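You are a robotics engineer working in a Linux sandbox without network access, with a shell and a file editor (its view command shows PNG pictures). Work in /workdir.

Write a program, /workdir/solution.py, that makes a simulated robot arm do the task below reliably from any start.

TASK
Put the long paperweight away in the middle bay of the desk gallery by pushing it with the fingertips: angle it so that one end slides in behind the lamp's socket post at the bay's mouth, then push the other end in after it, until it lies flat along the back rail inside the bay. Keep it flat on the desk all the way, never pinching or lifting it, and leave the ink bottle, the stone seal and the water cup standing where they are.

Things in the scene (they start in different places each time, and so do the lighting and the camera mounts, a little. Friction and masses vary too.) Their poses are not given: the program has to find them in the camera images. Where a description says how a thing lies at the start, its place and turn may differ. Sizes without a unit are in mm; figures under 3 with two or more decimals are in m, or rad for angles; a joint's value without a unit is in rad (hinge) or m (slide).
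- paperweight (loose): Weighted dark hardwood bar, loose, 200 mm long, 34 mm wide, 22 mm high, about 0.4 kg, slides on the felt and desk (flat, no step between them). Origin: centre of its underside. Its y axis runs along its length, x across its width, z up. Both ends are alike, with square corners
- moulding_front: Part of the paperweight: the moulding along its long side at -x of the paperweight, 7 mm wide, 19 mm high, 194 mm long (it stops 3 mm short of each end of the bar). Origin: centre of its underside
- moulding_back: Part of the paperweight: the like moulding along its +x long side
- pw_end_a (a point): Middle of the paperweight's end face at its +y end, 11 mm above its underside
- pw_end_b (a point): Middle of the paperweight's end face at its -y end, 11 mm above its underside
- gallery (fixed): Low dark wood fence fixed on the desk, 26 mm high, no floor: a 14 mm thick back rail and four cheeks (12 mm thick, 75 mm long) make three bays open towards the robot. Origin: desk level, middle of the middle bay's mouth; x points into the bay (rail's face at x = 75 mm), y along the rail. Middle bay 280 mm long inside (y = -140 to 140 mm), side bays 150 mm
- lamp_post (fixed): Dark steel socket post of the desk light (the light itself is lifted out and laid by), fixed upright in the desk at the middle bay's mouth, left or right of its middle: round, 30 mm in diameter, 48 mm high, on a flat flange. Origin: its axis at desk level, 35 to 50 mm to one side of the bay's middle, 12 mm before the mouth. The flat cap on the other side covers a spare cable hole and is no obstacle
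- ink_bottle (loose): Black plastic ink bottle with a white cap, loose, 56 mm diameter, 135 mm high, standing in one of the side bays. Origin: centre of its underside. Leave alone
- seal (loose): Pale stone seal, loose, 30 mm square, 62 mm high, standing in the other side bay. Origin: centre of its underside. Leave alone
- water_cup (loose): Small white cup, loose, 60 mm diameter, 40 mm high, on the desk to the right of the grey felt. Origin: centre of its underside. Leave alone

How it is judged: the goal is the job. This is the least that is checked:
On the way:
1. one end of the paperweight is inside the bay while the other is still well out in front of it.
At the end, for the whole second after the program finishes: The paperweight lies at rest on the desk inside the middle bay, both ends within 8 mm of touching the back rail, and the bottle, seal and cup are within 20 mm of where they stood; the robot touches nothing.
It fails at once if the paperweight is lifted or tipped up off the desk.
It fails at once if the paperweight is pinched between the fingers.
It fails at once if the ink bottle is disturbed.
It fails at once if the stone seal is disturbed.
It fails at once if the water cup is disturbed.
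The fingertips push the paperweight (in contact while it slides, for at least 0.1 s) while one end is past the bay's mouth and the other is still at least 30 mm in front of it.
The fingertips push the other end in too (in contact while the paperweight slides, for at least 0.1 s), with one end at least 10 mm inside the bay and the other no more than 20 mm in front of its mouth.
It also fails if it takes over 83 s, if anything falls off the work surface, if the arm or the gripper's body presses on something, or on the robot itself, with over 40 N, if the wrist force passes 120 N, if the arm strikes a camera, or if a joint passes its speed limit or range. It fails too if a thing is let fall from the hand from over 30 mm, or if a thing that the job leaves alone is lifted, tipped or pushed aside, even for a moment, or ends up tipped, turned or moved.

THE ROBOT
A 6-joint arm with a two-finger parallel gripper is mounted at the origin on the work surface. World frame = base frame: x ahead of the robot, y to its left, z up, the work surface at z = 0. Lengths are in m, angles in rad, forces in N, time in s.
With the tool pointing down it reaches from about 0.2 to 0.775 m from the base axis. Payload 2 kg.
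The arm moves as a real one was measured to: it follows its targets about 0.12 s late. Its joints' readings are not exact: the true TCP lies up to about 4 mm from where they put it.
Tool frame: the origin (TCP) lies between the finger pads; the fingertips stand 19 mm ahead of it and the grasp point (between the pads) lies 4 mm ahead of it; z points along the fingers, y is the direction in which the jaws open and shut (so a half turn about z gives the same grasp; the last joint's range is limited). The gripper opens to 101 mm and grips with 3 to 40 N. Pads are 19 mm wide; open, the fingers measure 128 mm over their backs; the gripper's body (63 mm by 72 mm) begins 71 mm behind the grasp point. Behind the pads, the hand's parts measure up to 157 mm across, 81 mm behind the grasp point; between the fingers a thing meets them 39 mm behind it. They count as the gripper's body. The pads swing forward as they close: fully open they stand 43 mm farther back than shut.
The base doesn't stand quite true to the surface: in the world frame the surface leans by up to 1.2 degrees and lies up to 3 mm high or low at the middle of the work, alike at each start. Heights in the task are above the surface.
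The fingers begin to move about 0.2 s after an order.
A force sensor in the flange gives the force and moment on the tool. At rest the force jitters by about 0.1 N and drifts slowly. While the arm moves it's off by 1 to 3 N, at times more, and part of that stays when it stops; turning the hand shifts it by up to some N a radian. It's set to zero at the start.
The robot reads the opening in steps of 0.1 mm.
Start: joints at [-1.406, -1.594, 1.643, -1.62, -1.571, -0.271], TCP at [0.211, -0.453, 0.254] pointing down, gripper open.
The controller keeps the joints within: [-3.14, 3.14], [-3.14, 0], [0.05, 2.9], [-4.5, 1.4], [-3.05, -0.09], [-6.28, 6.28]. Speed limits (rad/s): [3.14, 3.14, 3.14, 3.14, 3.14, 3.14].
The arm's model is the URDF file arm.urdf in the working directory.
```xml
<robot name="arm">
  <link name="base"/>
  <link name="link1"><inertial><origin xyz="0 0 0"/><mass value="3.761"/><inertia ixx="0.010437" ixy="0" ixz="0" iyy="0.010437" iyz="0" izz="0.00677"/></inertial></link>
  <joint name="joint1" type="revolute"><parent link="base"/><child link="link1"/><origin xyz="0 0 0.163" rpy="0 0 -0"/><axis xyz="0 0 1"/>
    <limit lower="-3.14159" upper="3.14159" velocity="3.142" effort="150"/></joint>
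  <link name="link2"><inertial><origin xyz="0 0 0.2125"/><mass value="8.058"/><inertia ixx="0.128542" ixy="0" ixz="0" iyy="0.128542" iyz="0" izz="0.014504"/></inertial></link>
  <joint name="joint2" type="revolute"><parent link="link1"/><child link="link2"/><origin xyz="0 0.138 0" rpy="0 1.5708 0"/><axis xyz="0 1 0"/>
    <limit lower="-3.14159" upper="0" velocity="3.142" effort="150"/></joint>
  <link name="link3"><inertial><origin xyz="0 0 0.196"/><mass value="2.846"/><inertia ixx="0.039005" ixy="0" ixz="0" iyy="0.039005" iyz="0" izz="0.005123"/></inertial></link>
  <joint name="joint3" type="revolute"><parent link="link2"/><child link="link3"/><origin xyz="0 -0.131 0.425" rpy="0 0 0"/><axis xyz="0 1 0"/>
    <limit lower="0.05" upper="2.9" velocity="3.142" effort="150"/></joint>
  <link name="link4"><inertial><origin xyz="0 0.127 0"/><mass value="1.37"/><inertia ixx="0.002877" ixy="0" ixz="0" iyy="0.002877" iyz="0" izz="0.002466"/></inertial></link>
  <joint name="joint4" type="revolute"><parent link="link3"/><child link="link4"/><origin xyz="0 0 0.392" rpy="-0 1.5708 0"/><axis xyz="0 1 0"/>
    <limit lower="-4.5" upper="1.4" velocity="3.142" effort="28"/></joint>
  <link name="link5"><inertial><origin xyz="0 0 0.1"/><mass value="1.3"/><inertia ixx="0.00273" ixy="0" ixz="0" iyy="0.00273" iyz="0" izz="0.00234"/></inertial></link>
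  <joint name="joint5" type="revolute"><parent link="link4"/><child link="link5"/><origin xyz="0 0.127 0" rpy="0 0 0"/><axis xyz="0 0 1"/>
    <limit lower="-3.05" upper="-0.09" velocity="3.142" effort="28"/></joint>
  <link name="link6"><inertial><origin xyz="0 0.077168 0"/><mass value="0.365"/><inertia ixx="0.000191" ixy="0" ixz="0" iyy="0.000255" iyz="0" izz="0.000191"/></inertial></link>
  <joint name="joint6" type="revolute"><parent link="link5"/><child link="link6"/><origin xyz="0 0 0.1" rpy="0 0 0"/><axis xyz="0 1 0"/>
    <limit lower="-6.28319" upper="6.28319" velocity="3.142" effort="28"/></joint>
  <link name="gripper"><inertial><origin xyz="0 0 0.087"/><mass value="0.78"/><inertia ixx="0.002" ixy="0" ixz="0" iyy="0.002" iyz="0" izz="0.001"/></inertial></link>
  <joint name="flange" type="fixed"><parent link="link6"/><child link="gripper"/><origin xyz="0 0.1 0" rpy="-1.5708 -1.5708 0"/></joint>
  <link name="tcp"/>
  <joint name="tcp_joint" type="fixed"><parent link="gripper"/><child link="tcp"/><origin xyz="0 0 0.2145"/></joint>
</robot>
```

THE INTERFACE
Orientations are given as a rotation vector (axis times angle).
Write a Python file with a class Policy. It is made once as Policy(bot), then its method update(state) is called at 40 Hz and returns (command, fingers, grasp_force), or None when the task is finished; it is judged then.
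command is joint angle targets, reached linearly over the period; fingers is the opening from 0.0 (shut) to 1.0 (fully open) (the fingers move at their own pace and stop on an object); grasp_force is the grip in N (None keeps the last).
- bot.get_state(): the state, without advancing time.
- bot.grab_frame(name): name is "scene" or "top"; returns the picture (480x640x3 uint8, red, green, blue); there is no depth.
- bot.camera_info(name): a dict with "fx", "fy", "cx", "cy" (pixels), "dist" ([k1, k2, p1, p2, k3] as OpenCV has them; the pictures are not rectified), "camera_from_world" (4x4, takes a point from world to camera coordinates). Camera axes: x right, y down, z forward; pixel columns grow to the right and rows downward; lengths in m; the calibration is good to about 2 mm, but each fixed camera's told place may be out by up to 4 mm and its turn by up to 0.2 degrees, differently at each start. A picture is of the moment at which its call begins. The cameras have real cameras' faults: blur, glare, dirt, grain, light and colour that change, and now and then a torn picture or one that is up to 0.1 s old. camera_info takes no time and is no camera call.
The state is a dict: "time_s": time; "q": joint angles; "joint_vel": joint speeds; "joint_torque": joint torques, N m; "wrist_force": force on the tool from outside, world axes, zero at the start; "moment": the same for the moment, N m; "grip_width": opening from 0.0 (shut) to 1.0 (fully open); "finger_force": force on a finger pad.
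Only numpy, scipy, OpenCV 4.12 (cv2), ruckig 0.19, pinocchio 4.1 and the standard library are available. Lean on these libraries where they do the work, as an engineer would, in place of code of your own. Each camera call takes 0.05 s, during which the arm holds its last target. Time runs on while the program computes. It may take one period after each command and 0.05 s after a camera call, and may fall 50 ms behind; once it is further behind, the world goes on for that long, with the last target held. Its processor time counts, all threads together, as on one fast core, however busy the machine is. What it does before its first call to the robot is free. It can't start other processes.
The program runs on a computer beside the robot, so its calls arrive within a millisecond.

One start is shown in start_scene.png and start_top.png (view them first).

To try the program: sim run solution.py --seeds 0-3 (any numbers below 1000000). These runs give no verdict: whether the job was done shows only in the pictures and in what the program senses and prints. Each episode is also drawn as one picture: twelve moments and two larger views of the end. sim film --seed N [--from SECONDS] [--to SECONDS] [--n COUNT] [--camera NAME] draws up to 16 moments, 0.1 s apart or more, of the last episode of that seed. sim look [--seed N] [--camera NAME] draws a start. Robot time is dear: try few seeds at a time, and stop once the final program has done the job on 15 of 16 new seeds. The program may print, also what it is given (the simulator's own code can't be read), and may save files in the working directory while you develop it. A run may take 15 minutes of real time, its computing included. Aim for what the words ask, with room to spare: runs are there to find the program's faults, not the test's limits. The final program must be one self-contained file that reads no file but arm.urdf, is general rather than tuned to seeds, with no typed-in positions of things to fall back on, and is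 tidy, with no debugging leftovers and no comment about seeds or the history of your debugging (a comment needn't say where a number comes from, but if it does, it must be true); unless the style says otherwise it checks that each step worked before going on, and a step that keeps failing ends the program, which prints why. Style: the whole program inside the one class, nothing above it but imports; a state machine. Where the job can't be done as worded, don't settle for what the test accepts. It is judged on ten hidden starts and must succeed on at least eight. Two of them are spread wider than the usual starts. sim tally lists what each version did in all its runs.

View /workdir/start_scene.png

View /workdir/start_top.png

```bash
cd /workdir; ls -la; sim --help; sim run --help; sim look --help; sim film --help; nproc; python3 -c "import matplotlib; print(1)"; which python python3
```

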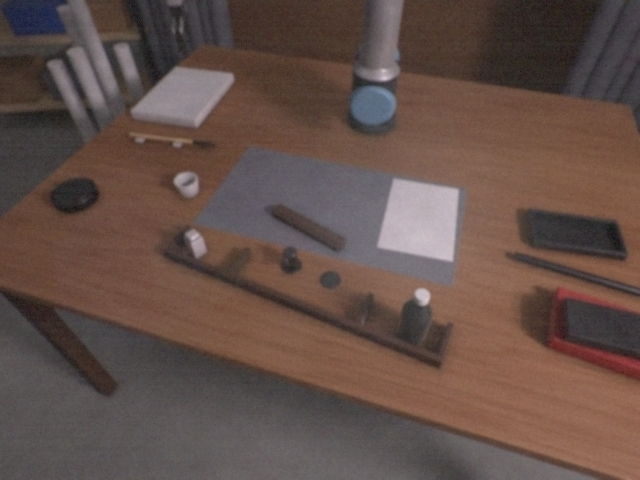

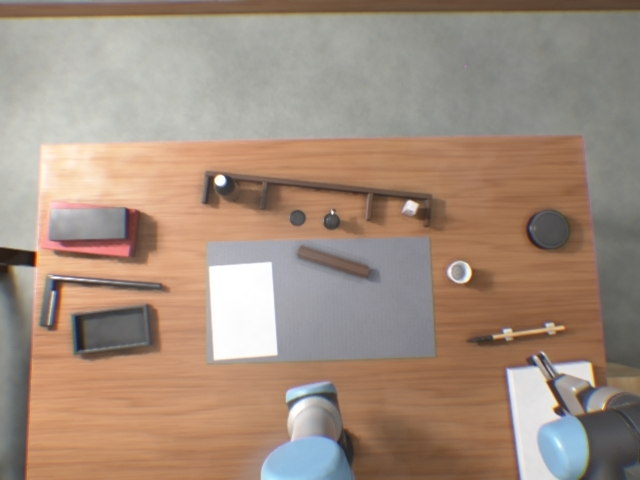

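```text
total 736
drwxr-xr-x  3 agent agent   4096 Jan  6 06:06 .
drwxr-xr-x 23 root  root    4096 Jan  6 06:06 ..
-rw-r--r--  1 agent agent   2854 Jan  1  1970 arm.urdf
drwxr-xr-x  2 agent agent   4096 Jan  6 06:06 pics
-rw-r--r--  1 agent agent 410585 Jan  1  1970 start_scene.png
-rw-r--r--  1 agent agent 319842 Jan  1  1970 start_top.png
usage: sim [-h] {run,look,film,tally} ...

positional arguments:
  {run,look,film,tally}

options:
  -h, --help            show this help message and exit
usage: sim run [-h] [--seeds SEEDS] [--film] program

positional arguments:
  program

options:
  -h, --help     show this help message and exit
  --seeds SEEDS
  --film
usage: sim look [-h] [--seed SEED] [--camera CAMERA]

options:
  -h, --help       show this help message and exit
  --seed SEED
  --camera CAMERA
usage: sim film [-h] [--seed SEED] [--from START] [--to STOP] [--n N]
                [--camera CAMERA]

options:
  -h, --help       show this help message and exit
  --seed SEED
  --from START
  --to STOP
  --n N
  --camera CAMERA
4
/bin/python
/bin/python3
Traceback (most recent call last):
  File "<string>", line 1, in <module>
    import matplotlib; print(1)
    ^^^^^^^^^^^^^^^^^
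ModuleNotFoundError: No module named 'matplotlib'
```

```bash
cd /workdir; mkdir -p data; cat > grab.py <<'E'
import numpy as np, pickle, os, time
class Policy:
    def __init__(s, bot):
        s.bot=bot
    def update(s, st):
        d={'info':{n:s.bot.camera_info(n) for n in('scene','top')},'st':st}
        for n in('top','scene'):
            d[n]=[s.bot.grab_frame(n) for i in range(8)]
        import zlib
        k=zlib.crc32(np.array(d['info']['top']['camera_from_world']).tobytes())
        pickle.dump(d,open(f'data/g_{k}.pkl','wb'))
        print(k,d['info'],st)
        return None
E
time sim run grab.py --seeds 0-3; ls data pics; sim tally
```

```text
seed 0: ran (2.1 s)
  peaks (forces smoothed over 0.04 s; joint_speed as a share of its limit): {'wrist_N': 0.04, 'joint_speed': 0.0}
  printed:
    1814418682 {'scene': {'fx': 429.8, 'fy': 429.6, 'cx': 320.5, 'cy': 239.9, 'dist': array([-0.028 ,  0.0185,  0.    ,  0.    ,  0.    ]), 'camera_from_world': array([[-0.34719201,  0.93779173,  0.00209153,  0.17923301],
           [ 0.73159463,  0.27224708, -0.62502066, -0.39732394],
           [-0.58670862, -0.21547203, -0.78060541,  1.29873145],
           [ 0.        ,  0.        ,  0.        ,  1.        ]])}, 'top': {'fx': 433.78, 'fy': 433.28, 'cx': 318.95, 'cy': 238.38, 'dist': array([-0.05472,  0.0615 ,  0.0004 ,  0.00075, -0.02051]), 'camera_from_world': array([[-0.00592221, -0.99997765,  0.00310297,  0.00613309],
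           [-0.98918105,  0.00540337, -0.14660031,  0.57760649],
           [ 0.14658026, -0.0039376 , -0.98919094,  1.09825967],
           [ 0.        ,  0.        ,  0.        ,  1.        ]])}} {'time_s': 0.0, 'q': array([-1.406304, -1.5939  ,  1.6434  , -1.6203  , -1.5708  , -0.271308]), 'joint_vel': array([ 0.00176094, -0.00083512, -0.002531  , -0.0013818 , -0.0019845 ,
           -0.00032273]), 'joint_torque': array([ -0.06695463, -21.35990499, -22.50783671,  -2.46187151,
            -0.02763279,   0.02293057]), 'wrist_force': array([0., 0., 0.]), 'moment': array([-3.40108678e-05, -4.78543776e-04,  2.89476107e-04]), 'finger_force': 0.0, 'grip_width': 1.0}
seed 1: ran (2.1 s)
  peaks (forces smoothed over 0.04 s; joint_speed as a share of its limit): {'wrist_N': 0.04, 'joint_speed': 0.0}
  printed:
    2564601140 {'scene': {'fx': 429.8, 'fy': 429.6, 'cx': 320.5, 'cy': 239.9, 'dist': array([-0.028 ,  0.0185,  0.    ,  0.    ,  0.    ]), 'camera_from_world': array([[-0.29764581,  0.95467248,  0.00272729,  0.14158826],
           [ 0.73537077,  0.23109227, -0.63704489, -0.40300602],
           [-0.60879948, -0.18760817, -0.77082188,  1.27887633],
           [ 0.        ,  0.        ,  0.        ,  1.        ]])}, 'top': {'fx': 433.78, 'fy': 433.28, 'cx': 318.95, 'cy': 238.38, 'dist': array([-0.05472,  0.0615 ,  0.0004 ,  0.00075, -0.02051]), 'camera_from_world': array([[-0.0200336 , -0.99979825, -0.00145451,  0.02682929],
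           [-0.98766935,  0.02001645, -0.15526945,  0.57532027],
           [ 0.15526724, -0.00167403, -0.98787109,  1.11776067],
           [ 0.        ,  0.        ,  0.        ,  1.        ]])}} {'time_s': 0.0, 'q': array([-1.406304, -1.5939  ,  1.6434  , -1.6203  , -1.5708  , -0.271296]), 'joint_vel': array([-0.00029227,  0.00061225, -0.00209308, -0.00026966,  0.00372895,
            0.00226795]), 'joint_torque': array([ -0.05453974, -21.43497778, -22.47950161,  -2.45336943,
             0.03563074,   0.05334366]), 'wrist_force': array([0., 0., 0.]), 'moment': array([0.00554659, 0.00369752, 0.00209002]), 'finger_force': 0.0, 'grip_width': 1.0}
seed 2: ran (2.1 s)
  peaks (forces smoothed over 0.04 s; joint_speed as a share of its limit): {'wrist_N': 0.04, 'joint_speed': 0.0}
  printed:
    4052503267 {'scene': {'fx': 429.8, 'fy': 429.6, 'cx': 320.5, 'cy': 239.9, 'dist': array([-0.028 ,  0.0185,  0.    ,  0.    ,  0.    ]), 'camera_from_world': array([[-0.34946608,  0.93675436, -0.01909792,  0.2007346 ],
           [ 0.72675143,  0.25814476, -0.63654823, -0.4034423 ],
           [-0.5913593 , -0.23633145, -0.7710004 ,  1.30474276],
           [ 0.        ,  0.        ,  0.        ,  1.        ]])}, 'top': {'fx': 433.78, 'fy': 433.28, 'cx': 318.95, 'cy': 238.38, 'dist': array([-0.05472,  0.0615 ,  0.0004 ,  0.00075, -0.02051]), 'camera_from_world': array([[ 0.01460027, -0.99948227,  0.02867099, -0.00514545],
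           [-0.98858686, -0.01872916, -0.14948322,  0.57978819],
           [ 0.14994281, -0.02616127, -0.98834849,  1.12296623],
           [ 0.        ,  0.        ,  0.        ,  1.        ]])}} {'time_s': 0.0, 'q': array([-1.406292, -1.5939  ,  1.6434  , -1.6203  , -1.5708  , -0.271296]), 'joint_vel': array([-0.00066253, -0.00124152,  0.00233045,  0.00092518,  0.00229028,
           -0.00250594]), 'joint_torque': array([-6.67489649e-02, -2.14854425e+01, -2.25100740e+01, -2.46301281e+00,
           -2.24380047e-02, -4.12087010e-02]), 'wrist_force': array([0., 0., 0.]), 'moment': array([-8.51465182e-05,  8.05798998e-04,  6.07647748e-04]), 'finger_force': 0.0, 'grip_width': 1.0}
seed 3: ran (2.1 s)
  peaks (forces smoothed over 0.04 s; joint_speed as a share of its limit): {'wrist_N': 0.04, 'joint_speed': 0.0}
  printed:
    324886885 {'scene': {'fx': 429.8, 'fy': 429.6, 'cx': 320.5, 'cy': 239.9, 'dist': array([-0.028 ,  0.0185,  0.    ,  0.    ,  0.    ]), 'camera_from_world': array([[-0.33443717,  0.94237759, -0.00873244,  0.18911614],
           [ 0.73232493,  0.25403784, -0.63179504, -0.40661844],
           [-0.59317112, -0.21769073, -0.7750863 ,  1.30226233],
           [ 0.        ,  0.        ,  0.        ,  1.        ]])}, 'top': {'fx': 433.78, 'fy': 433.28, 'cx': 318.95, 'cy': 238.38, 'dist': array([-0.05472,  0.0615 ,  0.0004 ,  0.00075, -0.02051]), 'camera_from_world': array([[ 0.02327248, -0.999702  , -0.00736936,  0.01726669],
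           [-0.99242021, -0.02221199, -0.12086665,  0.56016801],
           [ 0.12066695,  0.01012636, -0.9926414 ,  1.13869295],
           [ 0.        ,  0.        ,  0.        ,  1.        ]])}} {'time_s': 0.0, 'q': array([-1.406304, -1.5939  ,  1.6434  , -1.6203  , -1.5708  , -0.271296]), 'joint_vel': array([-1.15150104e-03,  1.57234327e-03,  7.67281060e-04,  1.51621085e-03,
           -9.53507063e-05, -1.80868700e-03]), 'joint_torque': array([-1.14665398e-01, -2.15702283e+01, -2.25229717e+01, -2.39878382e+00,
            4.57770656e-03, -8.17950277e-03]), 'wrist_force': array([0., 0., 0.]), 'moment': array([-0.00436653,  0.00068392,  0.00332871]), 'finger_force': 0.0, 'grip_width': 1.0}
4 run
data:
g_1814418682.pkl
g_2564601140.pkl
g_324886885.pkl
g_4052503267.pkl

pics:
version 1, grab.py: 4 runs, on seeds 0-3; peak wrist force 0 N, highest fall 0 mm, largest shift of a thing to be left alone 0 mm
The program as it stands hasn't run.

real	0m44.154s
user	0m0.077s
sys	0m0.027s
```

```bash
cd /workdir; sim run grab.py --seeds 4-11 | grep -E '^seed|^    [0-9]' | cut -c1-16; cat > util.py <<'E'
import numpy as np, cv2, pickle, glob, os
def files(): return sorted(glob.glob('data/g_*.pkl'),key=os.path.getmtime)
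def proj(info,P):
    T=np.array(info['camera_from_world']);K=np.array([[info['fx'],0,info['cx']],[0,info['fy'],info['cy']],[0,0,1]])
    return cv2.projectPoints(np.asarray(P,float).reshape(-1,3),cv2.Rodrigues(T[:3,:3])[0],T[:3,3],K,np.array(info['dist']))[0].reshape(-1,2)
def ortho(info,im,z,x0=.3,x1=.8,y0=-.45,y1=.45,r=.001):
    xs=np.arange(x1,x0,-r);ys=np.arange(y1,y0,-r)
    X,Y=np.meshgrid(xs,ys,indexing='ij')
    uv=proj(info,np.stack([X,Y,0*X+z],-1)).reshape(*X.shape,2).astype(np.float32)
    return cv2.remap(im,uv[...,0],uv[...,1],cv2.INTER_CUBIC)
E
cat > v.py <<'E'
from util import *
F=files()
for k in range(0,len(F),4):
  rows=[]
  for f in F[k:k+4]:
    d=pickle.load(open(f,'rb'))
    rows.append(np.hstack([ortho(d['info'][n],np.median(d[n],0).astype(np.uint8),0) for n in('top','scene')]))
  cv2.imwrite(f'o{k}.png',np.vstack(rows)[...,::-1])
E
python v.py
```

View /workdir/o0.png

View /workdir/o4.png

View /workdir/o8.png

```text
seed 4: ran (2.1
    3500676216 {
seed 5: ran (2.1
    2609416816 {
seed 6: ran (2.1
    2795351741 {
seed 7: ran (2.1
    1225324336 {
seed 8: ran (2.1
    3238958820 {
seed 9: ran (2.1
    534336735 {'
seed 10: ran (2.
    1265963448 {
seed 11: ran (2.
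    3607587259 {
```

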